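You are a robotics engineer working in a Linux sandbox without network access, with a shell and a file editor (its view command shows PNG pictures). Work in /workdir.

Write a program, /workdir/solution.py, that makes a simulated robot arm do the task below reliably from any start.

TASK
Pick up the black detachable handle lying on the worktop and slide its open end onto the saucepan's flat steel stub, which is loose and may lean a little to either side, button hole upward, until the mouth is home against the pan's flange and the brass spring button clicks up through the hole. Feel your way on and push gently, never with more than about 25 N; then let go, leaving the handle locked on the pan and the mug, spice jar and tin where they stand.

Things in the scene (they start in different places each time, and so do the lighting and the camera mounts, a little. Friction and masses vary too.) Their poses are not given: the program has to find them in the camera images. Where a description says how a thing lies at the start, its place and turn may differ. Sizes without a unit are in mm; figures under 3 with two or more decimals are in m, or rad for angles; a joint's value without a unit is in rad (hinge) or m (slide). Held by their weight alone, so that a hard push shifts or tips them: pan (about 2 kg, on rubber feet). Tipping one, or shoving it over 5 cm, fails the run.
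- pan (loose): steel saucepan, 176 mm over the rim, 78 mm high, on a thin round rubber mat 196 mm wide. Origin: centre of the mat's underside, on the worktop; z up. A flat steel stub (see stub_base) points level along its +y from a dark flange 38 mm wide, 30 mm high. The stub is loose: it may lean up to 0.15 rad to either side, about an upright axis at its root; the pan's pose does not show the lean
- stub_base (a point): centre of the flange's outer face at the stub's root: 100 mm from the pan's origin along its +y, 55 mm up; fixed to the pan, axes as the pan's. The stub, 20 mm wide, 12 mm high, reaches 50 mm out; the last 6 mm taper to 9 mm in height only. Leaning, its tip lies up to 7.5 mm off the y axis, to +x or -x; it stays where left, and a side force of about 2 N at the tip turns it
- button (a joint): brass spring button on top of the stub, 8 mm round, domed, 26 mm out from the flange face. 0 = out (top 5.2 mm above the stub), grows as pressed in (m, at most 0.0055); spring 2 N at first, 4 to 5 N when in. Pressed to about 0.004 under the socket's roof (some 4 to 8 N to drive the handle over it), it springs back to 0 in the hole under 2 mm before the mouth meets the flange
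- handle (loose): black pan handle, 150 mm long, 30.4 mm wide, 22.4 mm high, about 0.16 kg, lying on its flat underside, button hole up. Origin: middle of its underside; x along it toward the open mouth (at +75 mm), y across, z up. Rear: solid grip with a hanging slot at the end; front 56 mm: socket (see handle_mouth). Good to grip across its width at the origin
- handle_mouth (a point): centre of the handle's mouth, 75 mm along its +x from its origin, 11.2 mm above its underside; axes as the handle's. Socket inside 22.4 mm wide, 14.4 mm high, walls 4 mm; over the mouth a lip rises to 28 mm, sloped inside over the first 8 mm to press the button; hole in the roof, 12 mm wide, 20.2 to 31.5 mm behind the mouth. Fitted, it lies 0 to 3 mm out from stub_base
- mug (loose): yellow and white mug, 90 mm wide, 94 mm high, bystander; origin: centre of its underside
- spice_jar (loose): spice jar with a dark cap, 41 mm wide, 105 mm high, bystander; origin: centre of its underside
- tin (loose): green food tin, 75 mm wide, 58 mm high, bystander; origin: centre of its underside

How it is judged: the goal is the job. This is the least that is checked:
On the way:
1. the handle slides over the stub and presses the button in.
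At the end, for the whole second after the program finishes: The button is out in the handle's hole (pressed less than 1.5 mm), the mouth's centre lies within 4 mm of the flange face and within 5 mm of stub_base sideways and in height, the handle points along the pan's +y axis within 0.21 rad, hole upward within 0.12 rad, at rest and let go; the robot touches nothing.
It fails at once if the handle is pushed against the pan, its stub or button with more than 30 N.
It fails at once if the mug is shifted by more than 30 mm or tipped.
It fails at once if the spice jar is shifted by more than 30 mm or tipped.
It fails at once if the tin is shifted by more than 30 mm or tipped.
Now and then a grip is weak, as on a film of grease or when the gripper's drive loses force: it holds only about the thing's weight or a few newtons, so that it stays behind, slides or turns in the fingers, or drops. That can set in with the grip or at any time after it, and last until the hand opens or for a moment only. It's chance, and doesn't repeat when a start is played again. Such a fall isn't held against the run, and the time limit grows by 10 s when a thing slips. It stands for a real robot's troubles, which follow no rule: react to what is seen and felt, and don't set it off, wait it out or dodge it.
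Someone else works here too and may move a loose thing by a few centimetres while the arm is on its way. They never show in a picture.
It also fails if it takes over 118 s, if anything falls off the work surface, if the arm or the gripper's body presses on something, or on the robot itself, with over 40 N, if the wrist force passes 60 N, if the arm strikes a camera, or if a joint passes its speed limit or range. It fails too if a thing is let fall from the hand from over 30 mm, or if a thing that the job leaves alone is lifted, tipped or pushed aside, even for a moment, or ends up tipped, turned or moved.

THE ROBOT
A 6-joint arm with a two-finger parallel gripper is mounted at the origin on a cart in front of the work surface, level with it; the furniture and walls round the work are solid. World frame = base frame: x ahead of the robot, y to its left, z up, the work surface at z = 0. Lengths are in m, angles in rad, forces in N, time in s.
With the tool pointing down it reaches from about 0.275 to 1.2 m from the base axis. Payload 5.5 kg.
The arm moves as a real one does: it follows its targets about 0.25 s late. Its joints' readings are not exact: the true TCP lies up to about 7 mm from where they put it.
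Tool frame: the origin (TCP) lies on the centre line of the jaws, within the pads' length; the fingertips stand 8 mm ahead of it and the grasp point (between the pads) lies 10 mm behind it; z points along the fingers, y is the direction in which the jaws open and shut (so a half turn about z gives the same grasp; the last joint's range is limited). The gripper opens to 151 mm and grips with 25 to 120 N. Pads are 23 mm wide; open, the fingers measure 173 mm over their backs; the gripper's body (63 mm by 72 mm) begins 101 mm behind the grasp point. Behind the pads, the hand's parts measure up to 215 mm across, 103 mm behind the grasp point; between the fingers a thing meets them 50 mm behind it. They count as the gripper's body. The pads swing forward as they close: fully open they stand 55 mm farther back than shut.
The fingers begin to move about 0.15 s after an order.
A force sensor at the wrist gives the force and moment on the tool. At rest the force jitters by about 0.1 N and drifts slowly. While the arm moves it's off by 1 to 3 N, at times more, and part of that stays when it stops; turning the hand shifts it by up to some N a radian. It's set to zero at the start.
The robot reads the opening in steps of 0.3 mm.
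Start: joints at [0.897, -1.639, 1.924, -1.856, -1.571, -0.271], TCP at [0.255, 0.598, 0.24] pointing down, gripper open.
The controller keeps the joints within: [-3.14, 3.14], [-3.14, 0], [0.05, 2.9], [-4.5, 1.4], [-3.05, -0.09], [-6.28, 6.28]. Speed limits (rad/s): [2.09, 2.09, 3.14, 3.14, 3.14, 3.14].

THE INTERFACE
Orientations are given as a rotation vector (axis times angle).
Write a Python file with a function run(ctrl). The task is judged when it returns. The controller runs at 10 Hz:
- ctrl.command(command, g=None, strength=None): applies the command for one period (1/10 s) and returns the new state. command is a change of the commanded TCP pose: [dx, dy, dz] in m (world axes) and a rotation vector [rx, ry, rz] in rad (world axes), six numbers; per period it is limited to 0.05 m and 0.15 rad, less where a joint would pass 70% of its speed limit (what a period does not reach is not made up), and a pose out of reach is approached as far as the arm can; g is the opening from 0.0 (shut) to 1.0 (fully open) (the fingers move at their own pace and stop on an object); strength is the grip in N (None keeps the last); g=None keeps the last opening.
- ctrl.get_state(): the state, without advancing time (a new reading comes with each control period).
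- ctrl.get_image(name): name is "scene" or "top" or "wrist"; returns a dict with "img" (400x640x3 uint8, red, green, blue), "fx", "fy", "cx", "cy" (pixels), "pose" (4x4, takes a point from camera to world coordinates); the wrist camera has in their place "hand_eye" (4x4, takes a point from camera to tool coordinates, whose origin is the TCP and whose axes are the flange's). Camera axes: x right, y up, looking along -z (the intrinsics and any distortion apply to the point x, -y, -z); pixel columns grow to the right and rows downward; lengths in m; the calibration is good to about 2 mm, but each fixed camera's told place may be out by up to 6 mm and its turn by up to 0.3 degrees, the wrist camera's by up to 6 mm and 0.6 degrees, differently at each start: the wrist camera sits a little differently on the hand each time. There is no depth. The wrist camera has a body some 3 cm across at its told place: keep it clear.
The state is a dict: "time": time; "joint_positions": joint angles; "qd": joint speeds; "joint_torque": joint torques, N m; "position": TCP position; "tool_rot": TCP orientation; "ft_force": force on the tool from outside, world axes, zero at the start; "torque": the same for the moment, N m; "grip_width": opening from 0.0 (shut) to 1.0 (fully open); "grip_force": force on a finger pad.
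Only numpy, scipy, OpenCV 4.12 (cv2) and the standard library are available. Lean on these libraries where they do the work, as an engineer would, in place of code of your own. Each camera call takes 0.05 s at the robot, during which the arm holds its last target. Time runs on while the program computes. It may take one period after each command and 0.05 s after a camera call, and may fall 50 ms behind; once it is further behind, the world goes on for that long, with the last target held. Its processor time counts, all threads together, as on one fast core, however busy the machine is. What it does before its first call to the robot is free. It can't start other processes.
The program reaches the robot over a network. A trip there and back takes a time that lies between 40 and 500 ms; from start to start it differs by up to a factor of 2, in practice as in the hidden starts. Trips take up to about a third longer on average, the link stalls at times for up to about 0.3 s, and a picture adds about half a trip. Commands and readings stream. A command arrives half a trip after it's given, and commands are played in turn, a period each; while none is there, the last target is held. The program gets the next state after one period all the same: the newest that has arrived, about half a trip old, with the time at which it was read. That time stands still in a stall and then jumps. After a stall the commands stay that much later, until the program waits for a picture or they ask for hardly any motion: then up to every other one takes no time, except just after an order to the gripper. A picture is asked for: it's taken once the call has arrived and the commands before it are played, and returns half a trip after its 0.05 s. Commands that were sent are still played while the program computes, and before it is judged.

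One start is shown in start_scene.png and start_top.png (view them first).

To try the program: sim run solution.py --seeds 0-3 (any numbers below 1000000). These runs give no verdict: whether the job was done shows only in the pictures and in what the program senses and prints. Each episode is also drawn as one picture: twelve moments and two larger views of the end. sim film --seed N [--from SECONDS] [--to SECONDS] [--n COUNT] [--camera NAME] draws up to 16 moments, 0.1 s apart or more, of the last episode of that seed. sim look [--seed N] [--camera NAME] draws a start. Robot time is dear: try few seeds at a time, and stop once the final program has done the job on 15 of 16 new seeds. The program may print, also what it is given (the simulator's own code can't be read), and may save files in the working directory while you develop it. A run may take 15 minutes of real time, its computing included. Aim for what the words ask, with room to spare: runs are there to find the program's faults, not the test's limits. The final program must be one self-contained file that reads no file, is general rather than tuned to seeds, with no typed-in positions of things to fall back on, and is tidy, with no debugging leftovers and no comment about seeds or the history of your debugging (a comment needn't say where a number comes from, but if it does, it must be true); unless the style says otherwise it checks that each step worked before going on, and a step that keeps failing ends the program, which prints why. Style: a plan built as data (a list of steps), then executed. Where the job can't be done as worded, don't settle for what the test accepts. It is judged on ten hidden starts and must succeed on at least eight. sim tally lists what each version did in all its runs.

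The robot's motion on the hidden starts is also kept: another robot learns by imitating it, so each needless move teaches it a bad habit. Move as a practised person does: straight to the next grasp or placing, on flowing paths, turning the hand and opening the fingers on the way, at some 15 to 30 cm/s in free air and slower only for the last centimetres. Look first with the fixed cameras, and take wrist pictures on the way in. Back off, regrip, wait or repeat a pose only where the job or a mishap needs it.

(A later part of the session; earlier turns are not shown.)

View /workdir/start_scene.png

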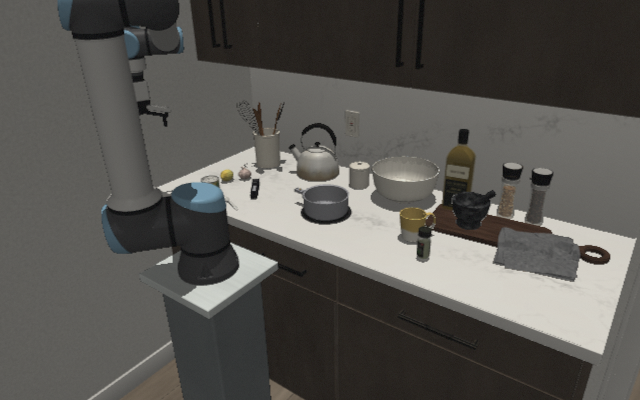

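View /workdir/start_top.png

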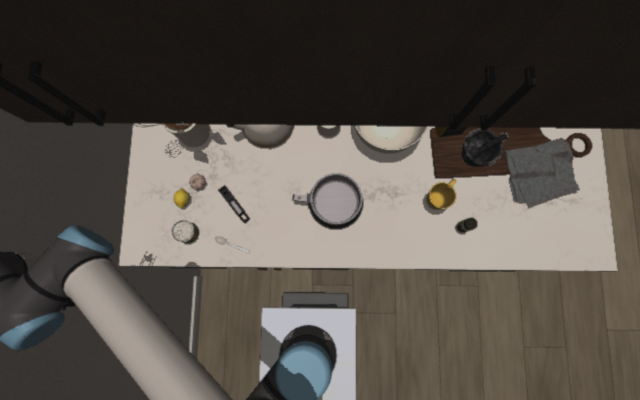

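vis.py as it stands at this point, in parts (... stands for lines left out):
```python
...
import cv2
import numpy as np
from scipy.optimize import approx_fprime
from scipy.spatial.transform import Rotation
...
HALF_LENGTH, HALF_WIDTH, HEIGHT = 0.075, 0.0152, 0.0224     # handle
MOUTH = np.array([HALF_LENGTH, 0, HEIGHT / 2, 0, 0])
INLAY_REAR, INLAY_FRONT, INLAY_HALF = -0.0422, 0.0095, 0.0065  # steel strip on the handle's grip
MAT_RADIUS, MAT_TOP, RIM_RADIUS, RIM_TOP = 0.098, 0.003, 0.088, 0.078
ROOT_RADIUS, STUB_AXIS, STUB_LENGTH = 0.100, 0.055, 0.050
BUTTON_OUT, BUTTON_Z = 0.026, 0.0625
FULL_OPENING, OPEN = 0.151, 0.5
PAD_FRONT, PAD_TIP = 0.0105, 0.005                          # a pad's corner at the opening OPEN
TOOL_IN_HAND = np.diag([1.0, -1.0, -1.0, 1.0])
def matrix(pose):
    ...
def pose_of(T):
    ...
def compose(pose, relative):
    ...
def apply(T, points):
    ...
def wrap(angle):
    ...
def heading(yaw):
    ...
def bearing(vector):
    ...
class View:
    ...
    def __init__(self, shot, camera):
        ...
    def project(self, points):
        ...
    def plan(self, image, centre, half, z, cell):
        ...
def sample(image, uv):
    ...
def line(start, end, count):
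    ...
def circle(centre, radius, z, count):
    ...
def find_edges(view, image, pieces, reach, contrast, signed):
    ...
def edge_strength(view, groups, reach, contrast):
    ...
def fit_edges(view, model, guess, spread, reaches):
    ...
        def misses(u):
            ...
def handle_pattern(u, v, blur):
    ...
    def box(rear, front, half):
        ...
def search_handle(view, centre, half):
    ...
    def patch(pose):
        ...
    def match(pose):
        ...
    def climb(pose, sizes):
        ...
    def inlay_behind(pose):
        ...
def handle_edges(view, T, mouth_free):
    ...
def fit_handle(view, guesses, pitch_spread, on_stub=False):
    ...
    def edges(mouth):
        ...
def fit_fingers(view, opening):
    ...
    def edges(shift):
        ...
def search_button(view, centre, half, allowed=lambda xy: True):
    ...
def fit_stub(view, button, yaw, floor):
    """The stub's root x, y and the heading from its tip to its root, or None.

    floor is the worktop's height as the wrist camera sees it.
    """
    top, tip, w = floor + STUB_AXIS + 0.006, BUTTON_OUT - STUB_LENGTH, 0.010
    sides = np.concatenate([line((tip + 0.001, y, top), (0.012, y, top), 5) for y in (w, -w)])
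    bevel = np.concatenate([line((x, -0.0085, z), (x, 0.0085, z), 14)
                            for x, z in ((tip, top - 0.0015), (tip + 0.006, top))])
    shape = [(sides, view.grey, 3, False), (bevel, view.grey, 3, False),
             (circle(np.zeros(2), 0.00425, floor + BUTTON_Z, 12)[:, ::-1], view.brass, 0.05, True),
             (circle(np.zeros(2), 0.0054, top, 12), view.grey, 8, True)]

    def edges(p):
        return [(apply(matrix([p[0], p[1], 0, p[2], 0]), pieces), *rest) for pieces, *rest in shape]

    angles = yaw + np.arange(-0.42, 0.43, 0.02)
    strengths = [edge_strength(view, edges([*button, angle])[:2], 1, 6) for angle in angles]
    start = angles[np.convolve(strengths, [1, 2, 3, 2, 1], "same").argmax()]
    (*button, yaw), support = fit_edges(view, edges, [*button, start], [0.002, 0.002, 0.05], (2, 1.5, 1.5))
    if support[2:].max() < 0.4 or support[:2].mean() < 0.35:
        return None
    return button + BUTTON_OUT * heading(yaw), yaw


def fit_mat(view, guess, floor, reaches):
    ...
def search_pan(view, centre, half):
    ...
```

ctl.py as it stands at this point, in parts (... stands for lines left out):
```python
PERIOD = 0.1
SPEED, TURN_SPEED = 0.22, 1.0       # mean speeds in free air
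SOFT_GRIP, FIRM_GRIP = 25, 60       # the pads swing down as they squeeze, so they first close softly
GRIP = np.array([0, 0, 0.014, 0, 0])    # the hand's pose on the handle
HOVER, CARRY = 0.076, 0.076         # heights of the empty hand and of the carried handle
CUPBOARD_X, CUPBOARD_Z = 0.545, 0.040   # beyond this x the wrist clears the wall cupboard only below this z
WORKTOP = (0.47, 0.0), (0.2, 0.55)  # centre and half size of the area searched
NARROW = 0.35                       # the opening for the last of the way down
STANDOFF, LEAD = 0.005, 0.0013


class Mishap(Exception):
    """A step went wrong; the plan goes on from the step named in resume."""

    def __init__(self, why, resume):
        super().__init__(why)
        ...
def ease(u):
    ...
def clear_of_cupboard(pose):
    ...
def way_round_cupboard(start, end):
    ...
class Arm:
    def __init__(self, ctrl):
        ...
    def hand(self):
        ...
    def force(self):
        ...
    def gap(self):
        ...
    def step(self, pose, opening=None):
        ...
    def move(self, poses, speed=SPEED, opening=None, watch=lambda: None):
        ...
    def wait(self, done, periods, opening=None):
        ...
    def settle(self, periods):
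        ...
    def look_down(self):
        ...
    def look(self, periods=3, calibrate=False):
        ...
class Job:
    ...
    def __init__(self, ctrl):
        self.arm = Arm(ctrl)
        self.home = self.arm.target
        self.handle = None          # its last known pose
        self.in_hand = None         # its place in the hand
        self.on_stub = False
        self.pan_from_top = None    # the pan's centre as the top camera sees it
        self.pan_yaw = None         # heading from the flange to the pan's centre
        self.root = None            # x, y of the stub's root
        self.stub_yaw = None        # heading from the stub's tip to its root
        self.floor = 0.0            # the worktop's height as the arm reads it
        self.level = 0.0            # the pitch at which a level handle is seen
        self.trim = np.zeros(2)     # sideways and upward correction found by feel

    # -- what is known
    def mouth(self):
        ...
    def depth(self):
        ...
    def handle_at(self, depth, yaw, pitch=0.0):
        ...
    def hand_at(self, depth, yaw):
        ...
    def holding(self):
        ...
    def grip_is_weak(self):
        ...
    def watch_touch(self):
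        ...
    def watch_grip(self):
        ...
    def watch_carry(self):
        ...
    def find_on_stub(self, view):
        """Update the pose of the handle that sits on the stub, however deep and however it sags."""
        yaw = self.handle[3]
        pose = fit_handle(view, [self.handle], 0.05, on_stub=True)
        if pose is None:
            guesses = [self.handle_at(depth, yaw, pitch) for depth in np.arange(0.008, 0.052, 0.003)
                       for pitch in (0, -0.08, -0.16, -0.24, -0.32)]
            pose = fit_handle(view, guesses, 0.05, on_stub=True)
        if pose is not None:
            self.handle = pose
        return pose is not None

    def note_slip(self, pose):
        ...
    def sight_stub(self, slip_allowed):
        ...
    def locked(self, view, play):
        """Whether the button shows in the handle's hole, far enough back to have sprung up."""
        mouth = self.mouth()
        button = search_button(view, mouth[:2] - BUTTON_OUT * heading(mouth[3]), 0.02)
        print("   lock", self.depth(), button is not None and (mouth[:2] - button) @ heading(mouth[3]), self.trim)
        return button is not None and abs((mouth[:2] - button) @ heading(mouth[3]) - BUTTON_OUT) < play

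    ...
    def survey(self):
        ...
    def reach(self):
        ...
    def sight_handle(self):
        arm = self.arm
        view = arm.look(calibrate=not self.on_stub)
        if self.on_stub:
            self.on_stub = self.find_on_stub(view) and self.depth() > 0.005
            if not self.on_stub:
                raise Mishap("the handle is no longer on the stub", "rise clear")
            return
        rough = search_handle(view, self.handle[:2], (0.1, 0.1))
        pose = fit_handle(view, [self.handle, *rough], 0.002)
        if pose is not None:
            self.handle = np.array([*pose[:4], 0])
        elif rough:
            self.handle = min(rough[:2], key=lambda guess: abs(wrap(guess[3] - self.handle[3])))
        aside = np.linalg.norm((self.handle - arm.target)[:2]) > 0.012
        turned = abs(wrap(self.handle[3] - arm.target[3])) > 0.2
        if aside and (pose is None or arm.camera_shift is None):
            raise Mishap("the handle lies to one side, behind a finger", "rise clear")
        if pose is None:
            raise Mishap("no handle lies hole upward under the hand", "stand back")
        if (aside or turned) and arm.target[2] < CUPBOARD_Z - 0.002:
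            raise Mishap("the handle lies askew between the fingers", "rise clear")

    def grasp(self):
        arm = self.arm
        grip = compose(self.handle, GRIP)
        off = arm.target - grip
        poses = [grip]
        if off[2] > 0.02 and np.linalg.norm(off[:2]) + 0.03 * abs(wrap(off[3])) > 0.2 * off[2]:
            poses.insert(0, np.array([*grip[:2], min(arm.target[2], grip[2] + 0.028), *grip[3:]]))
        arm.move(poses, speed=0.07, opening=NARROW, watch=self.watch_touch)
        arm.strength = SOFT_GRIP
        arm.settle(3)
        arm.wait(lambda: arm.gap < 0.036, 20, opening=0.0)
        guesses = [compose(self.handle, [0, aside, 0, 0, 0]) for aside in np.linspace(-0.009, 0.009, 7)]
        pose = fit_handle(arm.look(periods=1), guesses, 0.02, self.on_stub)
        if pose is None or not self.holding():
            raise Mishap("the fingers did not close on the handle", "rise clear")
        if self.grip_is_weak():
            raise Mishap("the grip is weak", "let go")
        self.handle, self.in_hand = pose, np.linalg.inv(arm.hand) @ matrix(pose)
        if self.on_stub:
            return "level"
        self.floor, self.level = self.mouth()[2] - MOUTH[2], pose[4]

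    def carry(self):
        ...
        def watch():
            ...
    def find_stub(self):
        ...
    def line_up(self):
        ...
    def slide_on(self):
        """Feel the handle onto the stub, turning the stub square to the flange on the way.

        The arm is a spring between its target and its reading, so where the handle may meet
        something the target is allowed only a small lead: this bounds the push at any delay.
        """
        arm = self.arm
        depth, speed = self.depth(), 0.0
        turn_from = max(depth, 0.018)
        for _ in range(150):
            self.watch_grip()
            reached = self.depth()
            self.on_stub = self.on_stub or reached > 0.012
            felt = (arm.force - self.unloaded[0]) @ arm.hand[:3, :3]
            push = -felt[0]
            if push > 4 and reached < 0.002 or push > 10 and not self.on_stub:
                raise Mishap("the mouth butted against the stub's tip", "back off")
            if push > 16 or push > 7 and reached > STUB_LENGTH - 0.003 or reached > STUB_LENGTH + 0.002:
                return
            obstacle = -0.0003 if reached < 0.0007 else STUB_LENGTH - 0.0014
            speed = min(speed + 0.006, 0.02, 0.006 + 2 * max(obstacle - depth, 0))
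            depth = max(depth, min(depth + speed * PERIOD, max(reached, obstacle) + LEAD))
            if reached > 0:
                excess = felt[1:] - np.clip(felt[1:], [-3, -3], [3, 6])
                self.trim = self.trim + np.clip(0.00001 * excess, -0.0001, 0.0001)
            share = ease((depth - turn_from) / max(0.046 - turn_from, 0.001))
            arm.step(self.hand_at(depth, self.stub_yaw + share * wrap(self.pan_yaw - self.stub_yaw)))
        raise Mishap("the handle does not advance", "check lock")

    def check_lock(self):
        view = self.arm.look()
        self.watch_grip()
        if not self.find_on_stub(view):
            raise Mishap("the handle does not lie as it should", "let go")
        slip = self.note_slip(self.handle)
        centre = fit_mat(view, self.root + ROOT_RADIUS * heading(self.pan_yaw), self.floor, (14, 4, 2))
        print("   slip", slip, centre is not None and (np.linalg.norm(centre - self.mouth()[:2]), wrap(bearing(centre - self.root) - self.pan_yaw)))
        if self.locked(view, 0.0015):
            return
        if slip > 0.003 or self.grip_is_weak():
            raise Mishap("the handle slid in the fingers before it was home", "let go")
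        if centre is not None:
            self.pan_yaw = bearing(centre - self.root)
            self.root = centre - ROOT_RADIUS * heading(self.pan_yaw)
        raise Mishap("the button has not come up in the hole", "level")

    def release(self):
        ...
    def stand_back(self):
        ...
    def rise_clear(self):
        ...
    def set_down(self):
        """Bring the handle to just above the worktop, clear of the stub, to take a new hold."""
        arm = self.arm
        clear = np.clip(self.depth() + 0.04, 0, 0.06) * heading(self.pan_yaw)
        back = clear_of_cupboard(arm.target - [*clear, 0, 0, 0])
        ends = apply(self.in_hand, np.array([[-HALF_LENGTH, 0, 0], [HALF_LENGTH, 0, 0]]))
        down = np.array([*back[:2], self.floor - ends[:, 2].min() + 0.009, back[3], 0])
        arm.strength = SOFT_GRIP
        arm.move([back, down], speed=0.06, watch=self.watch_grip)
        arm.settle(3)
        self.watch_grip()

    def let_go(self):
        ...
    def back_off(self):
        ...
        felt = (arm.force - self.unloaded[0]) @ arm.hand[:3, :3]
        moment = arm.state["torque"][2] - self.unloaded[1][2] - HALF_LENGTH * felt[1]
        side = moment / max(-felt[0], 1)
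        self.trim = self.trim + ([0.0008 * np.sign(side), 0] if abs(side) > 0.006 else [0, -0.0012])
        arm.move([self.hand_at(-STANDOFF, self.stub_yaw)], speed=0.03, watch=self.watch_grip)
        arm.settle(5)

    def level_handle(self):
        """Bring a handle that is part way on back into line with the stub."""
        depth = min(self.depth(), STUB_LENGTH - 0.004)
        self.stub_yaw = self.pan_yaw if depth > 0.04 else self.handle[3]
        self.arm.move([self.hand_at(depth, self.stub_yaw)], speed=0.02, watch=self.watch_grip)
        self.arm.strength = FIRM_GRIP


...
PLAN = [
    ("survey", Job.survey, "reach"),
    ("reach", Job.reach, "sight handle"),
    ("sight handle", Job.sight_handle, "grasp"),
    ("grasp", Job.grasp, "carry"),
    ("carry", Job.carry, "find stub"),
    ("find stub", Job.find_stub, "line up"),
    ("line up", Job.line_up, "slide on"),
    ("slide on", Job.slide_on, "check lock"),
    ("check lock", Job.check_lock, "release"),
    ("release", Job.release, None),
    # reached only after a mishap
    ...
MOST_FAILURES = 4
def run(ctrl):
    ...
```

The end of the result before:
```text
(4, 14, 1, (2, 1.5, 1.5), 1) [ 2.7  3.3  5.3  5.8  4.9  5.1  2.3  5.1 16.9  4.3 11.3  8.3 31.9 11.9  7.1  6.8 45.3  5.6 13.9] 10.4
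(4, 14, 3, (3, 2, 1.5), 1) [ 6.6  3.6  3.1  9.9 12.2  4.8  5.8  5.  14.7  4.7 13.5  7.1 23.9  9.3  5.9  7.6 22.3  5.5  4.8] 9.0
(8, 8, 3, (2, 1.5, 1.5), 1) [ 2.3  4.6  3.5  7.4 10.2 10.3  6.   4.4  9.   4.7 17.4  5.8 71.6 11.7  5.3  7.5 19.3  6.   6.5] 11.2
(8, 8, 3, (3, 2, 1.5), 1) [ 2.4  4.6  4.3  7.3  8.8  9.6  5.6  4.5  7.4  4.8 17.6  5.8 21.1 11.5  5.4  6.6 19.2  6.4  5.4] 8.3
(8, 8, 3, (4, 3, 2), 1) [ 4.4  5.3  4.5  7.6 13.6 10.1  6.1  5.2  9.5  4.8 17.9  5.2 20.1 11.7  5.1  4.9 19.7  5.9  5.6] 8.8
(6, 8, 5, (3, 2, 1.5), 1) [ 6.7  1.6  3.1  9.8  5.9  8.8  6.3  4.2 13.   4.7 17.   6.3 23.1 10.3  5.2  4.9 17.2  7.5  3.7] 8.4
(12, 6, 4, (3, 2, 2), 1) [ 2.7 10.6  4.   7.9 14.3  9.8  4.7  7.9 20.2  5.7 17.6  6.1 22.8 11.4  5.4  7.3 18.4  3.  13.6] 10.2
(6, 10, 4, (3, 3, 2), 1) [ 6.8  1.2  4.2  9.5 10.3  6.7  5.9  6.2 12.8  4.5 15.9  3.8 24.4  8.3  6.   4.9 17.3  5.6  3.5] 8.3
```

```bash
cd /workdir; python3 - <<'E'
s=open('vis.py').read()+open('ctl.py').read()
def rep(a,b):
    global s
    assert a in s,a
    s=s.replace(a,b)
def between(a,b,new):
    global s
    i=s.index(a); j=s.index(b,i); s=s[:i]+new+s[j:]
rep("    sides = np.concatenate([line((tip + 0.001, y, top), (0.012, y, top), 5) for y in (w, -w)])\n",
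"""    sides = np.concatenate([line((tip + 0.007, y, top), (0.012, y, top), 6) for y in (w, -w)]
                           + [line((tip + 0.001, y, top), (tip + 0.005, y, top), 5) for y in (w, -w)])
""")
rep("(x, 0.0085, z), 14)","(x, 0.0085, z), 8)"); rep("(2, 1.5, 1.5))","(3, 2, 1.5))")
rep("        arm.strength = SOFT_GRIP\n        arm.move([back","        arm.move([back")
rep("np.arange(0.008, 0.052, 0.003)","np.arange(-0.001, 0.052, 0.003)")
rep("reached > 0.012","reached > SEATED")
rep("""            if push > 4 and reached < 0.002 or push > 10 and not self.on_stub:""","""            if push > (4 if reached < 0.002 else 8) and not self.on_stub:""")
rep("""            if push > 16 or push > 7 and reached > STUB_LENGTH - 0.003 or reached > STUB_LENGTH + 0.002:""","""            if push > (7 if reached > STUB_LENGTH - 0.003 else 11) or reached > STUB_LENGTH + 0.002:""")
between("        centre = fit_mat(view, self.root + ROOT","        if centre is not None:\n            self.pan_yaw",'''        if self.locked(view, 0.0015):
            return
        if self.depth() < SEATED:
            self.on_stub = False
            raise Mishap("the handle has not gone on", "set down")
        if slip > 0.003 or self.grip_is_weak():
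            raise Mishap("the handle slid in the fingers before it was home", "let go")
        centre = fit_mat(view, self.root + ROOT_RADIUS * heading(self.pan_yaw), self.floor, (14, 4, 2))
''')
between('        print("   lock"',"        return button is not None and abs","")
rep("""        if pose is not None:
            self.handle = np.array([*pose[:4], 0])""","""        if pose is not None and pose[2] > self.floor + 0.015:
            raise Mishap("the handle lies on top of something", "stand back")
        if pose is not None:
            self.handle = np.array([*pose[:4], 0])""")
rep("STANDOFF, LEAD = 0.005, 0.0013\n","""STANDOFF = 0.005                    # from the mouth to the stub's tip before sliding on
LEAD = 0.0013                       # how far the target may run past a point of contact
SEATED = 0.016                      # from this depth on the stub carries the handle
""")
rep("        self.pan_yaw = None  ","        self.button_from_top = None  # the button's offset from that centre\n        self.pan_yaw = None  ")
rep("found by feel\n","found by feel\n        self.unloaded = None        # force and moment with the handle held free\n")
rep("    def level_handle","    def level_handle")
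open('solution.py','w').write(s)
E
cat solution.py; awk 'length>115' solution.py
```

```bash
cd /workdir; python3 - <<'E'
s=open('inj.py').read()
s+='''
if MODE == 'setdown':
    def _m(j): raise Mishap('injected', 'set down')
    _after('find stub', _m)
'''
open('inj.py','w').write(s)
s=open('wrap.py').read()
s=s.replace("PLAN=[","""_lk=Job.locked
def _l(j,view,play):
    m=j.mouth(); b=search_button(view,m[:2]-BUTTON_OUT*heading(m[3]),.02); print('   lock',round(j.depth(),4),b is not None and round((m[:2]-b)@heading(m[3]),4),j.trim); return _lk(j,view,play)
Job.locked=_l
PLAN=[""")
open('wrap.py','w').write(s)
E
t(){ (cat solution.py wrap.py; echo "$2"; cat inj.py) > inj_$1.py; sim run inj_$1.py --seeds $1; }
t 23 "MODE='butt';OFF=[.0019,0]";  t 26 "MODE='butt';OFF=[0,.0035]"; t 27 "MODE='setdown'"
```

```text
"""Fit the detachable handle onto the saucepan's stub.

The top camera finds handle and pan roughly; the wrist camera measures them by fitting edge
models; the handle is then slid on under force control.  A pose is [x, y, z, yaw, pitch].
The hand's pose has x toward the wrist camera and z up, like a handle held in it.
"""
import cv2
import numpy as np
from scipy.optimize import approx_fprime
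from scipy.spatial.transform import Rotation

cv2.setNumThreads(1)

# ---------------------------------------------------------------- geometry (m, rad)

HALF_LENGTH, HALF_WIDTH, HEIGHT = 0.075, 0.0152, 0.0224     # handle
MOUTH = np.array([HALF_LENGTH, 0, HEIGHT / 2, 0, 0])
INLAY_REAR, INLAY_FRONT, INLAY_HALF = -0.0422, 0.0095, 0.0065  # steel strip on the handle's grip
MAT_RADIUS, MAT_TOP, RIM_RADIUS, RIM_TOP = 0.098, 0.003, 0.088, 0.078
ROOT_RADIUS, STUB_AXIS, STUB_LENGTH = 0.100, 0.055, 0.050
BUTTON_OUT, BUTTON_Z = 0.026, 0.0625
FULL_OPENING, OPEN = 0.151, 0.5
PAD_FRONT, PAD_TIP = 0.0105, 0.005                          # a pad's corner at the opening OPEN
TOOL_IN_HAND = np.diag([1.0, -1.0, -1.0, 1.0])


def matrix(pose):
    x, y, z, yaw, pitch = pose
    c, s, cp, sp = np.cos(yaw), np.sin(yaw), np.cos(pitch), np.sin(pitch)
    return np.array([[c * cp, -s, c * sp, x], [s * cp, c, s * sp, y], [-sp, 0, cp, z], [0, 0, 0, 1]])


def pose_of(T):
    return np.array([*T[:3, 3], np.arctan2(-T[0, 1], T[1, 1]), np.arctan2(-T[2, 0], T[2, 2])])


def compose(pose, relative):
    return pose_of(matrix(pose) @ matrix(relative))


def apply(T, points):
    return points @ T[:3, :3].T + T[:3, 3]


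def wrap(angle):
    return (angle + np.pi) % (2 * np.pi) - np.pi


def heading(yaw):
    return np.array([np.cos(yaw), np.sin(yaw)])


def bearing(vector):
    return np.arctan2(vector[1], vector[0])


# ---------------------------------------------------------------- image tools

class View:
    """A picture and the pose of the camera that took it."""

    def __init__(self, shot, camera):
        self.shot, self.camera = shot, camera
        rgb = shot["img"].astype(np.float32)
        self.grey = cv2.cvtColor(rgb, cv2.COLOR_RGB2GRAY)
        self.brass = (rgb[..., 0] - rgb[..., 2]) / (rgb[..., 0] + rgb[..., 2] + 30)

    def project(self, points):
        q, k = (points - self.camera[:3, 3]) @ self.camera[:3, :3], self.shot
        return np.stack([k["cx"] - k["fx"] * q[..., 0] / q[..., 2],
                         k["cy"] + k["fy"] * q[..., 1] / q[..., 2]], -1)

    def plan(self, image, centre, half, z, cell):
        """The image as a map of the level plane at height z, and each cell's x, y."""
        axes = [c + np.arange(-h, h, cell) for c, h in zip(centre, half)]
        xy = np.dstack(np.meshgrid(*axes))
        return sample(image, self.project(np.dstack([xy, np.full(xy.shape[:2], z)]))), xy


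def sample(image, uv):
    flat = uv.reshape(len(uv), -1, 2).astype(np.float32)
    return cv2.remap(image, flat, None, cv2.INTER_LINEAR,
                     borderMode=cv2.BORDER_CONSTANT, borderValue=float(cv2.mean(image[::8, ::8])[0])).reshape(uv.shape[:-1])


def line(start, end, count):
    """An edge cut into pieces.  Seen from above, the bright side is to the right of its run."""
    points = np.linspace(start, end, count + 1)
    return np.stack([points[:-1], points[1:]], 1)


def circle(centre, radius, z, count):
    """The pieces of a circle that is dark inside."""
    turn = np.linspace(0, 2 * np.pi, count + 1)
    points = np.column_stack([centre + radius * heading(turn).T, np.full(count + 1, z)])
    return np.stack([points[:-1], points[1:]], 1)


def find_edges(view, image, pieces, reach, contrast, signed):
    """For each piece: the strongest edge within reach pixels, its normal and a weight 0..1."""
    ends = view.project(pieces)
    run = ends[:, 1] - ends[:, 0]
    normal = np.column_stack([-run[:, 1], run[:, 0]]) / np.linalg.norm(run, axis=1)[:, None]
    across = np.arange(-reach - 1.5, reach + 1.6, 0.5)
    along = ends[:, :1] + np.linspace(0.1, 0.9, 5)[:, None] * run[:, None]
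    uv = along[:, :, None] + across[:, None] * normal[:, None, None]
    profile = sample(image, uv).mean(1)
    slope = (profile[:, 4:] - profile[:, :-4]) if signed else abs(profile[:, 4:] - profile[:, :-4])
    rank = slope if image is view.brass else slope / (profile[:, 4:] + profile[:, :-4] + 20)
    rows, best = np.arange(len(pieces)), rank[:, 1:-1].argmax(1) + 1
    for _ in range(3):
        best = np.clip(best + slope[rows[:, None], best[:, None] + [-1, 0, 1]].argmax(1) - 1,
                       1, slope.shape[1] - 2)
    before, peak, after = (slope[rows, best + i] for i in (-1, 0, 1))
    shift = across[best + 2] + 0.25 * np.clip(
        (after - before) / np.maximum(2 * peak - before - after, 1e-6), -1, 1)
    inside = ((uv > 0) & (uv < np.array(image.shape[::-1]) - 1)).all((1, 2, 3))
    weight = np.clip(2 * peak / contrast - 1, 0, 1) * inside * (peak >= np.maximum(before, after))
    return ends.mean(1) + shift[:, None] * normal, normal, weight


def edge_strength(view, groups, reach, contrast):
    """How much of a model has an edge of this contrast within reach pixels."""
    return sum(find_edges(view, image, pieces, reach, contrast, signed)[2].mean()
               for pieces, image, _, signed in groups)


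def fit_edges(view, model, guess, spread, reaches):
    """Fit the parameters of model(p) -> [(pieces, image, contrast, signed), ...] to the picture.

    spread is how far each parameter is expected to lie from the guess.  Returns the parameters
    and, for each group of pieces, the share that lies on an edge.
    """
    guess, spread = np.asarray(guess, float), np.asarray(spread, float)
    step = np.zeros(len(guess))
    for reach in reaches:
        found = [find_edges(view, image, pieces, reach, contrast, signed)
                 for pieces, image, contrast, signed in model(guess + step * spread)]
        point, normal, weight = map(np.concatenate, zip(*found))

        def misses(u):
            middles = view.project(np.concatenate([g[0] for g in model(guess + u * spread)])).mean(1)
            return ((middles - point) * normal).sum(1)

        miss = misses(step)
        slopes = approx_fprime(step, misses, 1e-3)
        change = np.zeros(len(step))
        for scale in np.geomspace(reach, max(0.1 * reach, 0.3), 10):
            trust = weight / (1 + ((miss + slopes @ change) / scale) ** 2)
            change = -np.linalg.solve(slopes.T * trust @ slopes + 0.1 * np.eye(len(step)),
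                                      slopes.T * trust @ miss + 0.1 * step)
        step = step + change
    hit = (abs(misses(step)) < 1) & (weight > 0.3)
    groups = np.split(hit, np.cumsum([len(f[2]) for f in found])[:-1])
    return guess + step * spread, np.array([g.mean() for g in groups])


# ---------------------------------------------------------------- seeing the things

def handle_pattern(u, v, blur):
    """Brightness of a handle on a light worktop at the handle coordinates u, v."""
    def box(rear, front, half):
        return np.clip(np.minimum(np.minimum(u - rear, front - u), half - abs(v)) / blur + 0.5, 0, 1)
    return (1 - box(-HALF_LENGTH, HALF_LENGTH, HALF_WIDTH)
            + 0.7 * box(INLAY_REAR, INLAY_FRONT, INLAY_HALF) + 0.5 * box(-0.066, -0.05, 0.005))


def search_handle(view, centre, half):
    """Poses at which the handle may lie in the given area, good to a few mm, the likeliest first."""
    cell, log = 0.004, np.log(view.grey + 10)
    image, xy = view.plan(log, centre, np.add(half, 0.09), HEIGHT, cell)
    gx, gy = np.meshgrid(*[np.arange(-22, 23) * cell] * 2)
    yaws, responses = np.arange(0, np.pi, np.pi / 14), []
    for yaw in yaws:
        c, s = heading(yaw)
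        u, v = c * gx + s * gy, c * gy - s * gx
        window = (abs(u) < 0.085) & (abs(v) < 0.03)
        pattern = handle_pattern(u, v, 2 * cell) + handle_pattern(-u, v, 2 * cell)
        kernel = (pattern - pattern[window].mean()) * window
        responses.append(cv2.filter2D(image, -1, kernel / np.linalg.norm(kernel)))
    response = np.max(responses, 0) * (abs(xy - centre) < half).all(2)
    peaks = np.flatnonzero(response == cv2.dilate(response, np.ones((9, 9))))
    peaks = peaks[np.argsort(-response.flat[peaks])[:6]]

    u, v = np.meshgrid(np.linspace(-0.084, 0.084, 43), np.linspace(-0.024, 0.024, 13))
    points, pattern = np.dstack([u, v, np.full(u.shape, HEIGHT)]), handle_pattern(u, v, cell)
    pattern = (pattern - pattern.mean()) / pattern.std()

    def patch(pose):
        return sample(log, view.project(apply(matrix(pose), points)))

    def match(pose):
        seen = patch(pose)
        return (pattern * seen).mean() / np.hypot(seen.std(), 0.1)

    def climb(pose, sizes):
        score = match(pose)
        for size in sizes:
            for move in np.diag([size, size, 0, 14 * size, 0])[[0, 1, 3]]:
                for sign in (1, -1):
                    while (better := match(pose + sign * move)) > score:
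                        pose, score = pose + sign * move, better
        return pose

    def inlay_behind(pose):
        """Glare can brighten either end, but only the rear has a light strip between dark rails."""
        seen = patch(pose)
        ridge = seen[6] - (seen[3:5].min(0) + seen[8:10].min(0)) / 2
        return ridge @ (np.sign(-u[0]) * (abs(abs(u[0]) - 0.04) < 0.026))

    half_turn, which = np.array([0, 0, 0, np.pi, 0]), np.argmax(responses, 0)
    starts = [np.array([*xy.reshape(-1, 2)[k], 0, yaws[which.flat[k]], 0]) for k in peaks]
    places = [max(climb(pose, [0.004]), climb(pose + half_turn, [0.004]), key=match) for pose in starts]
    poses = []
    for place in sorted(places, key=match, reverse=True)[:2]:
        both = [climb(pose, [0.002, 0.001]) for pose in (place, place + half_turn)]
        if max(map(match, both)) > 0.35:
            poses += sorted(both, key=inlay_behind, reverse=True)
    return poses


def handle_edges(view, T, mouth_free):
    camera = apply(np.linalg.inv(T), view.camera[:3, 3])
    w, a, b, h = HALF_WIDTH, INLAY_REAR, INLAY_FRONT, INLAY_HALF
    left, right = (HEIGHT * (side * camera[1] < w) for side in (1, -1))
    sides = [line((0.064, w, left), (0.024, w, left), 8), line((0.024, -w, right), (0.064, -w, right), 8)]
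    inlay = [line((a + 0.002, h, HEIGHT), (b - 0.002, h, HEIGHT), 6),
             line((b - 0.002, -h, HEIGHT), (a + 0.002, -h, HEIGHT), 6)]
    ends = [line((b, h - 0.002, HEIGHT), (b, 0.002 - h, HEIGHT), 4),
            line((a, 0.002 - h, HEIGHT), (a, h - 0.002, HEIGHT), 4)]
    ends.append(line((-HALF_LENGTH, 0.002, HEIGHT - 0.002), (-HALF_LENGTH, -0.008, HEIGHT - 0.002), 3))
    if mouth_free:
        ends.append(line((HALF_LENGTH, -0.011, 0), (HALF_LENGTH, 0.011, 0), 6))
    return [(apply(T, np.concatenate(g)), view.grey, 10, True) for g in (sides, inlay, ends)]


def fit_handle(view, guesses, pitch_spread, on_stub=False):
    """The handle's pose in the wrist picture, or None if it is not near one of the guesses.

    On the stub the mouth's edge may be hidden, but its height is known.
    """
    def edges(mouth):
        return handle_edges(view, matrix(mouth) @ matrix(-MOUTH), not on_stub)

    spread = [0.004, 0.004, 0.0002 if on_stub else 0.004, 0.04, pitch_spread]
    mouths = [compose(pose, MOUTH) for pose in guesses]
    for guess in sorted(mouths, key=lambda mouth: -edge_strength(view, edges(mouth), 3, 30))[:3]:
        mouth, support = fit_edges(view, edges, guess, spread, (7, 3, 2))
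        if (support > [0.45, 0.7, 0.55]).all():
            return compose(mouth, -MOUTH)
    return None


def fit_fingers(view, opening):
    """How far the finger pads appear from where they are, or None; view is in the hand's frame."""
    y, z = opening * FULL_OPENING / 2, PAD_TIP
    x = PAD_FRONT
    inner = np.concatenate([line((x - 0.002, -y, z), (x - 0.02, -y, z), 5),
                            line((x - 0.02, y, z), (x - 0.002, y, z), 5)])
    front = np.concatenate([line((x, y + 0.004, z), (x, y + 0.008, z), 2),
                            line((x, -y - 0.008, z), (x, -y - 0.004, z), 2)])

    def edges(shift):
        return [(pieces + shift, view.grey, 10, True) for pieces in (inner, front)]

    steps = np.linspace(-0.0135, 0.0135, 10)
    guesses = [np.array([dx, dy, 0]) for dx in steps for dy in steps]
    for guess in sorted(guesses, key=lambda shift: -edge_strength(view, edges(shift), 4, 40))[:3]:
        shift, support = fit_edges(view, edges, guess, [0.004] * 3, (7, 3, 2))
        if support[0] > 0.75 and support[1] >= 0.5:
            return shift
    return None


def search_button(view, centre, half, allowed=lambda xy: True):
    """The x, y of a small brass spot with plain surroundings, or None."""
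    cell = 0.001
    image, xy = view.plan(view.brass, centre, (half, half), BUTTON_Z, cell)
    image = cv2.GaussianBlur(image, (0, 0), 1.5)
    ring = cv2.circle(np.zeros((21, 21), np.uint8), (10, 10), 9, 1)
    score = (image - cv2.dilate(image, ring)) * allowed(xy)
    best = np.unravel_index(score.argmax(), score.shape)
    spot = np.clip(score - score[best] / 2, 0, None) * (np.linalg.norm(xy - xy[best], axis=2) < 0.006)
    return np.average(xy, (0, 1), spot) if score[best] > 0.03 else None


def fit_stub(view, button, yaw, floor):
    """The stub's root x, y and the heading from its tip to its root, or None.

    floor is the worktop's height as the wrist camera sees it.
    """
    top, tip, w = floor + STUB_AXIS + 0.006, BUTTON_OUT - STUB_LENGTH, 0.010
    sides = np.concatenate([line((tip + 0.007, y, top), (0.012, y, top), 6) for y in (w, -w)]
                           + [line((tip + 0.001, y, top), (tip + 0.005, y, top), 5) for y in (w, -w)])
    bevel = np.concatenate([line((x, -0.0085, z), (x, 0.0085, z), 8)
                            for x, z in ((tip, top - 0.0015), (tip + 0.006, top))])
    shape = [(sides, view.grey, 3, False), (bevel, view.grey, 3, False),
             (circle(np.zeros(2), 0.00425, floor + BUTTON_Z, 12)[:, ::-1], view.brass, 0.05, True),
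             (circle(np.zeros(2), 0.0054, top, 12), view.grey, 8, True)]

    def edges(p):
        return [(apply(matrix([p[0], p[1], 0, p[2], 0]), pieces), *rest) for pieces, *rest in shape]

    angles = yaw + np.arange(-0.42, 0.43, 0.02)
    strengths = [edge_strength(view, edges([*button, angle])[:2], 1, 6) for angle in angles]
    start = angles[np.convolve(strengths, [1, 2, 3, 2, 1], "same").argmax()]
    (*button, yaw), support = fit_edges(view, edges, [*button, start], [0.002, 0.002, 0.05], (3, 2, 1.5))
    if support[2:].max() < 0.4 or support[:2].mean() < 0.35:
        return None
    return button + BUTTON_OUT * heading(yaw), yaw


def fit_mat(view, guess, floor, reaches):
    """The pan's centre from the part of the mat's outline that the pan does not hide, or None."""
    pieces = circle(np.zeros(2), MAT_RADIUS, floor + MAT_TOP, 72)
    middles, camera = pieces.mean(1) + [*guess, 0], view.camera[:3, 3]
    at_rim = middles + (camera - middles) * (RIM_TOP - MAT_TOP) / (camera[2] - floor - MAT_TOP)
< truncated lines 318-520 >
...stub=True)
        if pose is not None:
            self.handle = pose
        return pose is not None

    def note_slip(self, pose):
        """Take the held handle's measured pose; return how far its mouth has moved in the hand."""
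        before, self.in_hand = self.in_hand, np.linalg.inv(self.arm.hand) @ matrix(pose)
        self.handle = pose
        return np.linalg.norm(apply(self.in_hand, MOUTH[:3]) - apply(before, MOUTH[:3]))

    def sight_stub(self, slip_allowed):
        """Measure handle and stub in one picture; return whether the stub was seen."""
        view = self.arm.look(periods=5)
        self.watch_grip()
        slips = [[ahead, 0, -down, 0, pitch] for ahead in (-0.008, 0, 0.008) for down in (0, 0.007)
                 for pitch in np.linspace(-0.45, 0.45, 7)]
        pose = fit_handle(view, [self.handle], 0.05)
        if pose is None:
            pose = fit_handle(view, [compose(self.handle, slip) for slip in slips], 0.05)
        if pose is None or self.note_slip(pose) > slip_allowed:
            raise Mishap("the handle slipped in the fingers", "set down")
        if self.grip_is_weak():
            raise Mishap("the grip has gone weak", "set down")
        button = search_button(view, self.root - BUTTON_OUT * heading(self.stub_yaw), 0.07)
        stub = None if button is None else fit_stub(view, button, self.pan_yaw, self.floor)
        if stub is not None:
            self.root, self.stub_yaw = stub
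        return stub is not None

    def locked(self, view, play):
        """Whether the button shows in the handle's hole, far enough back to have sprung up."""
        mouth = self.mouth()
        button = search_button(view, mouth[:2] - BUTTON_OUT * heading(mouth[3]), 0.02)
        return button is not None and abs((mouth[:2] - button) @ heading(mouth[3]) - BUTTON_OUT) < play

    # -- the steps of the job

    def survey(self):
        view = self.arm.look_down()
        handles, centre = search_handle(view, *WORKTOP), search_pan(view, *WORKTOP)
        if not handles or centre is None:
            raise Mishap("the top camera does not show both handle and pan", "stand back")
        button = search_button(view, centre, 0.15, lambda xy: abs(
            np.linalg.norm(xy - centre, axis=2) - ROOT_RADIUS - BUTTON_OUT) < 0.01)
        if button is None:
            raise Mishap("the top camera does not show the stub's button", "stand back")
        self.handle, self.pan_from_top, self.button_from_top = handles[0], centre, button - centre
        self.pan_yaw = self.stub_yaw = bearing(centre - button)
        self.root = centre - ROOT_RADIUS * heading(self.pan_yaw)

    def reach(self):
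        hover = clear_of_cupboard([*self.handle[:2], HOVER, self.handle[3], 0])
        poses = [hover]
        if self.handle[0] > CUPBOARD_X + 0.01:
            low = np.array([*self.handle[:2], CUPBOARD_Z, *hover[3:]])
            poses = [hover, low] if np.linalg.norm((low - self.arm.target)[:2]) > 0.1 else [low]
        self.arm.move(poses, opening=OPEN, watch=self.watch_touch)

    def sight_handle(self):
        arm = self.arm
        view = arm.look(calibrate=not self.on_stub)
        if self.on_stub:
            self.on_stub = self.find_on_stub(view) and self.depth() > 0.005
            if not self.on_stub:
                raise Mishap("the handle is no longer on the stub", "rise clear")
            return
        rough = search_handle(view, self.handle[:2], (0.1, 0.1))
        pose = fit_handle(view, [self.handle, *rough], 0.002)
        if pose is not None and pose[2] > self.floor + 0.015:
            raise Mishap("the handle lies on top of something", "stand back")
        if pose is not None:
            self.handle = np.array([*pose[:4], 0])
        elif rough:
            self.handle = min(rough[:2], key=lambda guess: abs(wrap(guess[3] - self.handle[3])))
        aside = np.linalg.norm((self.handle - arm.target)[:2]) > 0.012
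        turned = abs(wrap(self.handle[3] - arm.target[3])) > 0.2
        if aside and (pose is None or arm.camera_shift is None):
            raise Mishap("the handle lies to one side, behind a finger", "rise clear")
        if pose is None:
            raise Mishap("no handle lies hole upward under the hand", "stand back")
        if (aside or turned) and arm.target[2] < CUPBOARD_Z - 0.002:
            raise Mishap("the handle lies askew between the fingers", "rise clear")

    def grasp(self):
        arm = self.arm
        grip = compose(self.handle, GRIP)
        off = arm.target - grip
        poses = [grip]
        if off[2] > 0.02 and np.linalg.norm(off[:2]) + 0.03 * abs(wrap(off[3])) > 0.2 * off[2]:
            poses.insert(0, np.array([*grip[:2], min(arm.target[2], grip[2] + 0.028), *grip[3:]]))
        arm.move(poses, speed=0.07, opening=NARROW, watch=self.watch_touch)
        arm.strength = SOFT_GRIP
        arm.settle(3)
        arm.wait(lambda: arm.gap < 0.036, 20, opening=0.0)
        guesses = [compose(self.handle, [0, aside, 0, 0, 0]) for aside in np.linspace(-0.009, 0.009, 7)]
        pose = fit_handle(arm.look(periods=1), guesses, 0.02, self.on_stub)
        if pose is None or not self.holding():
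            raise Mishap("the fingers did not close on the handle", "rise clear")
        if self.grip_is_weak():
            raise Mishap("the grip is weak", "let go")
        self.handle, self.in_hand = pose, np.linalg.inv(arm.hand) @ matrix(pose)
        if self.on_stub:
            return "level"
        self.floor, self.level = self.mouth()[2] - MOUTH[2], pose[4]

    def carry(self):
        """Lift the handle and bring it over the stub's tip, high enough to miss a pan that was moved."""
        arm = self.arm
        over = clear_of_cupboard(self.hand_at(-0.007, self.stub_yaw) + [0, 0, CARRY + MOUTH[2] - STUB_AXIS, 0, 0])
        poses = [arm.target]
        if arm.target[2] < over[2] - 0.01:
            spine = apply(matrix(self.handle), np.linspace(-MOUTH[:3], MOUTH[:3], 9))
            along, aside, _ = apply(np.linalg.inv(matrix([*self.root, 0, self.pan_yaw, 0])), spine).T
            under = max(along[abs(aside) < 0.045] + STUB_LENGTH + 0.015, default=0)
            if under > 0 and self.handle[2] < self.floor + 0.01:
                poses.append(arm.target + [*-(under + 0.015) * heading(self.pan_yaw), 0.01, 0, 0])
            poses.append(clear_of_cupboard([*poses[-1][:2], over[2], *poses[-1][3:]]))

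        def watch():
            self.watch_carry()
            if self.handle[2] > self.floor + 0.001:
                arm.strength = FIRM_GRIP

        arm.move([*poses[1:], over], watch=watch)

    def find_stub(self):
        if self.sight_stub(slip_allowed=0.006):
            self.pan_yaw = bearing(-self.button_from_top - BUTTON_OUT * heading(self.stub_yaw))
            return
        centre = search_pan(self.arm.look_down(), self.pan_from_top, (0.09, 0.09))
        moved = np.zeros(2) if centre is None else centre - self.pan_from_top
        self.pan_from_top = self.pan_from_top + moved
        self.root = self.root + (moved if np.linalg.norm(moved) > 0.008 else 0.015 * heading(self.pan_yaw))
        raise Mishap("the stub is not where it was expected", "carry")

    def line_up(self):
        arm = self.arm
        ready = self.hand_at(-STANDOFF, self.stub_yaw)
        poses = [ready]
        if self.depth() > -0.001 and arm.target[2] > ready[2] + 0.01:
            poses.insert(0, np.array([*ready[:2], arm.target[2], *ready[3:]]))
        arm.move(poses, speed=0.06, watch=self.watch_carry)
        if not self.sight_stub(slip_allowed=0.002):
            raise Mishap("lost sight of the stub", "carry")
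        wanted = compose(self.handle_at(-STANDOFF, self.stub_yaw), MOUTH)
        off = pose_of(np.linalg.inv(matrix(self.mouth())) @ matrix(wanted))
        if (abs(off[:4]) > [0.0035, 0.002, 0.003, 0.05]).any():
            raise Mishap("the stub has moved", "line up")
        self.unloaded = arm.force.copy(), np.array(arm.state["torque"])

    def slide_on(self):
        """Feel the handle onto the stub, turning the stub square to the flange on the way.

        The arm is a spring between its target and its reading, so where the handle may meet
        something the target is allowed only a small lead: this bounds the push at any delay.
        """
        arm = self.arm
        depth, speed = self.depth(), 0.0
        turn_from = max(depth, 0.018)
        for _ in range(150):
            self.watch_grip()
            reached = self.depth()
            self.on_stub = self.on_stub or reached > SEATED
            felt = (arm.force - self.unloaded[0]) @ arm.hand[:3, :3]
            push = -felt[0]
            if push > (4 if reached < 0.002 else 8) and not self.on_stub:
                raise Mishap("the mouth butted against the stub's tip", "back off")
            if push > (7 if reached > STUB_LENGTH - 0.003 else 11) or reached > STUB_LENGTH + 0.002:
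                return
            obstacle = -0.0003 if reached < 0.0007 else STUB_LENGTH - 0.0014
            speed = min(speed + 0.006, 0.02, 0.006 + 2 * max(obstacle - depth, 0))
            depth = max(depth, min(depth + speed * PERIOD, max(reached, obstacle) + LEAD))
            if reached > 0:
                excess = felt[1:] - np.clip(felt[1:], [-3, -3], [3, 6])
                self.trim = self.trim + np.clip(0.00001 * excess, -0.0001, 0.0001)
            share = ease((depth - turn_from) / max(0.046 - turn_from, 0.001))
            arm.step(self.hand_at(depth, self.stub_yaw + share * wrap(self.pan_yaw - self.stub_yaw)))
        raise Mishap("the handle does not advance", "check lock")

    def check_lock(self):
        view = self.arm.look()
        self.watch_grip()
        if not self.find_on_stub(view):
            raise Mishap("the handle does not lie as it should", "let go")
        slip = self.note_slip(self.handle)
        if self.locked(view, 0.0015):
            return
        if self.depth() < SEATED:
            self.on_stub = False
            raise Mishap("the handle has not gone on", "set down")
        if slip > 0.003 or self.grip_is_weak():
            raise Mishap("the handle slid in the fingers before it was home", "let go")
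        centre = fit_mat(view, self.root + ROOT_RADIUS * heading(self.pan_yaw), self.floor, (14, 4, 2))
        if centre is not None:
            self.pan_yaw = bearing(centre - self.root)
            self.root = centre - ROOT_RADIUS * heading(self.pan_yaw)
        raise Mishap("the button has not come up in the hole", "level")

    def release(self):
        arm = self.arm
        if not arm.wait(lambda: arm.gap > 0.036, 20, opening=OPEN):
            raise Mishap("the fingers do not open", "release")
        arm.move([clear_of_cupboard(arm.target + [0, 0, 0.04, 0, 0])])
        view = arm.look()
        if not (self.find_on_stub(view) and self.locked(view, 0.003)):
            raise Mishap("the handle did not stay locked", "sight handle")

    # -- the steps that put a mishap right

    def stand_back(self):
        self.rise_clear()
        self.arm.move([clear_of_cupboard([*self.arm.target[:2], 0.11, *self.arm.target[3:]]), self.home])
        self.arm.settle(3)

    def rise_clear(self):
        arm = self.arm
        arm.wait(lambda: arm.gap > 0.05, 20, opening=OPEN)
        x, y, z, yaw, _ = arm.target
        height = CUPBOARD_Z if x > CUPBOARD_X + 0.005 and z < CUPBOARD_Z + 0.007 else HOVER + 0.03 * self.on_stub
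        if z < height - 0.002:
            pose = np.array([x, y, height, yaw, 0])
            arm.move([pose if height == CUPBOARD_Z else clear_of_cupboard(pose)])
        if self.on_stub:
            return "sight handle"

    def set_down(self):
        """Bring the handle to just above the worktop, clear of the stub, to take a new hold."""
        arm = self.arm
        clear = np.clip(self.depth() + 0.04, 0, 0.06) * heading(self.pan_yaw)
        back = clear_of_cupboard(arm.target - [*clear, 0, 0, 0])
        ends = apply(self.in_hand, np.array([[-HALF_LENGTH, 0, 0], [HALF_LENGTH, 0, 0]]))
        down = np.array([*back[:2], self.floor - ends[:, 2].min() + 0.009, back[3], 0])
        arm.move([back, down], speed=0.06, watch=self.watch_grip)
        arm.settle(3)
        self.watch_grip()

    def let_go(self):
        arm = self.arm
        dropped = not self.holding() and not self.on_stub
        arm.wait(lambda: arm.gap > 0.07, 20, opening=OPEN)
        if dropped:
            return "rise clear"

    def back_off(self):
        """Shift the aim away from the wall that met the stub, which the moment shows."""
        arm = self.arm
        felt = (arm.force - self.unloaded[0]) @ arm.hand[:3, :3]
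        moment = arm.state["torque"][2] - self.unloaded[1][2] - HALF_LENGTH * felt[1]
        side = moment / max(-felt[0], 1)
        self.trim = self.trim + ([0.0008 * np.sign(side), 0] if abs(side) > 0.006 else [0, -0.0012])
        arm.move([self.hand_at(-STANDOFF, self.stub_yaw)], speed=0.03, watch=self.watch_grip)
        arm.settle(5)

    def level_handle(self):
        """Bring a handle that is part way on back into line with the stub."""
        depth = min(self.depth(), STUB_LENGTH - 0.004)
        self.stub_yaw = self.pan_yaw if depth > 0.04 else self.handle[3]
        self.arm.move([self.hand_at(depth, self.stub_yaw)], speed=0.02, watch=self.watch_grip)
        self.arm.strength = FIRM_GRIP


# Each step: its name, what it does, and the step that follows unless it names another.
PLAN = [
    ("survey", Job.survey, "reach"),
    ("reach", Job.reach, "sight handle"),
    ("sight handle", Job.sight_handle, "grasp"),
    ("grasp", Job.grasp, "carry"),
    ("carry", Job.carry, "find stub"),
    ("find stub", Job.find_stub, "line up"),
    ("line up", Job.line_up, "slide on"),
    ("slide on", Job.slide_on, "check lock"),
    ("check lock", Job.check_lock, "release"),
    ("release", Job.release, None),
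    # reached only after a mishap
    ("stand back", Job.stand_back, "survey"),
    ("rise clear", Job.rise_clear, "reach"),
    ("set down", Job.set_down, "let go"),
    ("let go", Job.let_go, "sight handle"),
    ("back off", Job.back_off, "line up"),
    ("level", Job.level_handle, "slide on"),
]
MOST_FAILURES = 4


def run(ctrl):
    job = Job(ctrl)
    steps = {name: (action, following) for name, action, following in PLAN}
    failures = dict.fromkeys(steps, 0)
    name = PLAN[0][0]
    while name is not None:
        action, following = steps[name]
        try:
            name = action(job) or following
        except Mishap as mishap:
            failures[name] += 1
            print(f"{job.arm.state['time']:.1f} s, {name}: {mishap}")
            if failures[name] >= MOST_FAILURES:
                print(f"Giving up: '{name}' failed {MOST_FAILURES} times.")
                return
            name = mishap.resume
    print("The handle is locked on the pan.")
                     borderMode=cv2.BORDER_CONSTANT, borderValue=float(cv2.mean(image[::8, ::8])[0])).reshape(uv.shape[:-1])
```

```text
seed 23: ran (27.47 s, 0.21 s of it while the program computed)
  peaks (forces smoothed over 0.04 s; joint_speed as a share of its limit): {'wrist_N': 11.63, 'joint_speed': 0.55}; upsets: ['handle was moved 27 mm at 2.3 s']
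  printed:
       sight handle 4.4 [0.6154 0.2388 0.0033 1.5159 0.    ] [ 0.4611 -0.1905] [-1.6715 -1.6715  0.    ] [-0.0004 -0.0019  0.0049]
       grasp 7.1 [0.616  0.2381 0.0018 1.5162 0.008 ] [ 0.4611 -0.1905] [-1.6715 -1.6715  0.0012] 
       find stub 12.2 [-0.0007 -0.0005 -0.0164  0.0004  0.0093] [ 0.4631 -0.186 ] [-1.6465 -1.6779  0.0012] 
       line up 14.1 [-0.0006 -0.0005 -0.0163  0.      0.0086] [ 0.4629 -0.186 ] [-1.66   -1.6779  0.0012] 
    15.3 s, slide on: the mouth butted against the stub's tip
       line up 17.4 [-0.0006 -0.0005 -0.0162 -0.0002  0.008 ] [ 0.463  -0.1859] [-1.6574 -1.6779  0.0012] 
       slide on 22.9 [-0.0006 -0.0005 -0.0162 -0.0002  0.008 ] [ 0.463  -0.1859] [-1.6574 -1.6779  0.0012] 
       lock 0.0492 0.0261 [0.0011 0.    ]
       lock 0.0478 0.0251 [0.0011 0.    ]
    The handle is locked on the pan.
    tag 848048
seed 23 drawn, picture: /workdir/pics/film_34_23.png
1 run
seed 26: ran (25.17 s, 0.26 s of it while the program computed)
  peaks (forces smoothed over 0.04 s; joint_speed as a share of its limit): {'wrist_N': 9.79, 'joint_speed': 0.32}
  printed:
       sight handle 3.7 [ 0.541   0.1272  0.0003 -0.9512  0.    ] [ 0.4276 -0.1715] [-1.4487 -1.4487  0.    ] [-0.0038  0.0007  0.0021]
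       grasp 6.0 [ 0.5404  0.1276  0.0013 -0.9507 -0.0001] [ 0.4276 -0.1715] [-1.4487 -1.4487  0.0013] 
       find stub 8.3 [-0.0009 -0.0005 -0.0142  0.0011 -0.0028] [ 0.4356 -0.1756] [-1.3982 -1.4617  0.0013] 
       line up 9.9 [-0.001  -0.0005 -0.0142  0.0005 -0.0011] [ 0.4359 -0.1753] [-1.4065 -1.4617  0.0013] 
    10.9 s, slide on: the mouth butted against the stub's tip
       line up 12.9 [-0.001  -0.0006 -0.0143  0.0008 -0.0023] [ 0.4359 -0.1752] [-1.4037 -1.4617  0.0013] 
    13.9 s, slide on: the mouth butted against the stub's tip
       line up 15.8 [-0.001  -0.0005 -0.0143  0.0012 -0.0008] [ 0.4358 -0.1751] [-1.4062 -1.4617  0.0013] 
       slide on 21.2 [-0.001  -0.0005 -0.0143  0.0012 -0.0008] [ 0.4358 -0.1751] [-1.4062 -1.4617  0.0013] 
       lock 0.0493 0.0259 [0.0008 0.0022]
       lock 0.0476 0.0249 [0.0008 0.0022]
    The handle is locked on the pan.
    tag 498285
seed 26 drawn, picture: /workdir/pics/film_35_26.png
1 run
seed 27: ran (38.66 s, 0.56 s of it while the program computed)
  peaks (forces smoothed over 0.04 s; joint_speed as a share of its limit): {'wrist_N': 11.39, 'joint_speed': 0.34}; upsets: ['handle was moved 32 mm at 2.1 s']
  printed:
    3.5 s, sight handle: the handle lies to one side, behind a finger
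       sight handle 5.7 [ 0.3998  0.2348 -0.0033  1.4177  0.    ] [ 0.4537 -0.2545] [-1.5763 -1.5763  0.    ] [ 0.0018 -0.005  -0.0012]
    8.9 s, grasp: the fingers did not close on the handle
       sight handle 11.8 [ 0.3998  0.2292 -0.0011  1.4175  0.    ] [ 0.4537 -0.2545] [-1.5763 -1.5763  0.    ] [ 0.0018 -0.005  -0.0012]
       grasp 14.6 [ 0.4006  0.2292  0.0002  1.4232 -0.0053] [ 0.4537 -0.2545] [-1.5763 -1.5763  0.0006] 
       find stub 19.1 [ 0.0001 -0.0006 -0.0138  0.0032  0.0008] [ 0.4532 -0.2522] [-1.495  -1.5973  0.0006] 
    19.1 s, find stub: injected
       sight handle 22.3 [ 0.4496 -0.0875 -0.0002 -1.538   0.    ] [ 0.4532 -0.2522] [-1.495  -1.5973  0.0006] [ 0.0018 -0.005  -0.0012]
       grasp 24.7 [ 0.4494 -0.0879 -0.     -1.5335 -0.0011] [ 0.4532 -0.2522] [-1.495  -1.5973  0.0001] 
       find stub 27.0 [ 0.0002 -0.0006 -0.0147  0.0042 -0.0045] [ 0.4532 -0.2524] [-1.491  -1.5983  0.0001] 
       line up 28.9 [ 0.0003 -0.0005 -0.0145  0.0048 -0.0057] [ 0.4535 -0.2521] [-1.4894 -1.5983  0.0001] 
       slide on 34.1 [ 0.0003 -0.0005 -0.0145  0.0048 -0.0057] [ 0.4535 -0.2521] [-1.4894 -1.5983  0.0001] 
       lock 0.0491 0.026 [-0.  0.]
       lock 0.0474 0.0243 [-0.  0.]
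    The handle is locked on the pan.
    tag 933761
seed 27 drawn, picture: /workdir/pics/film_36_27.png
1 run
```

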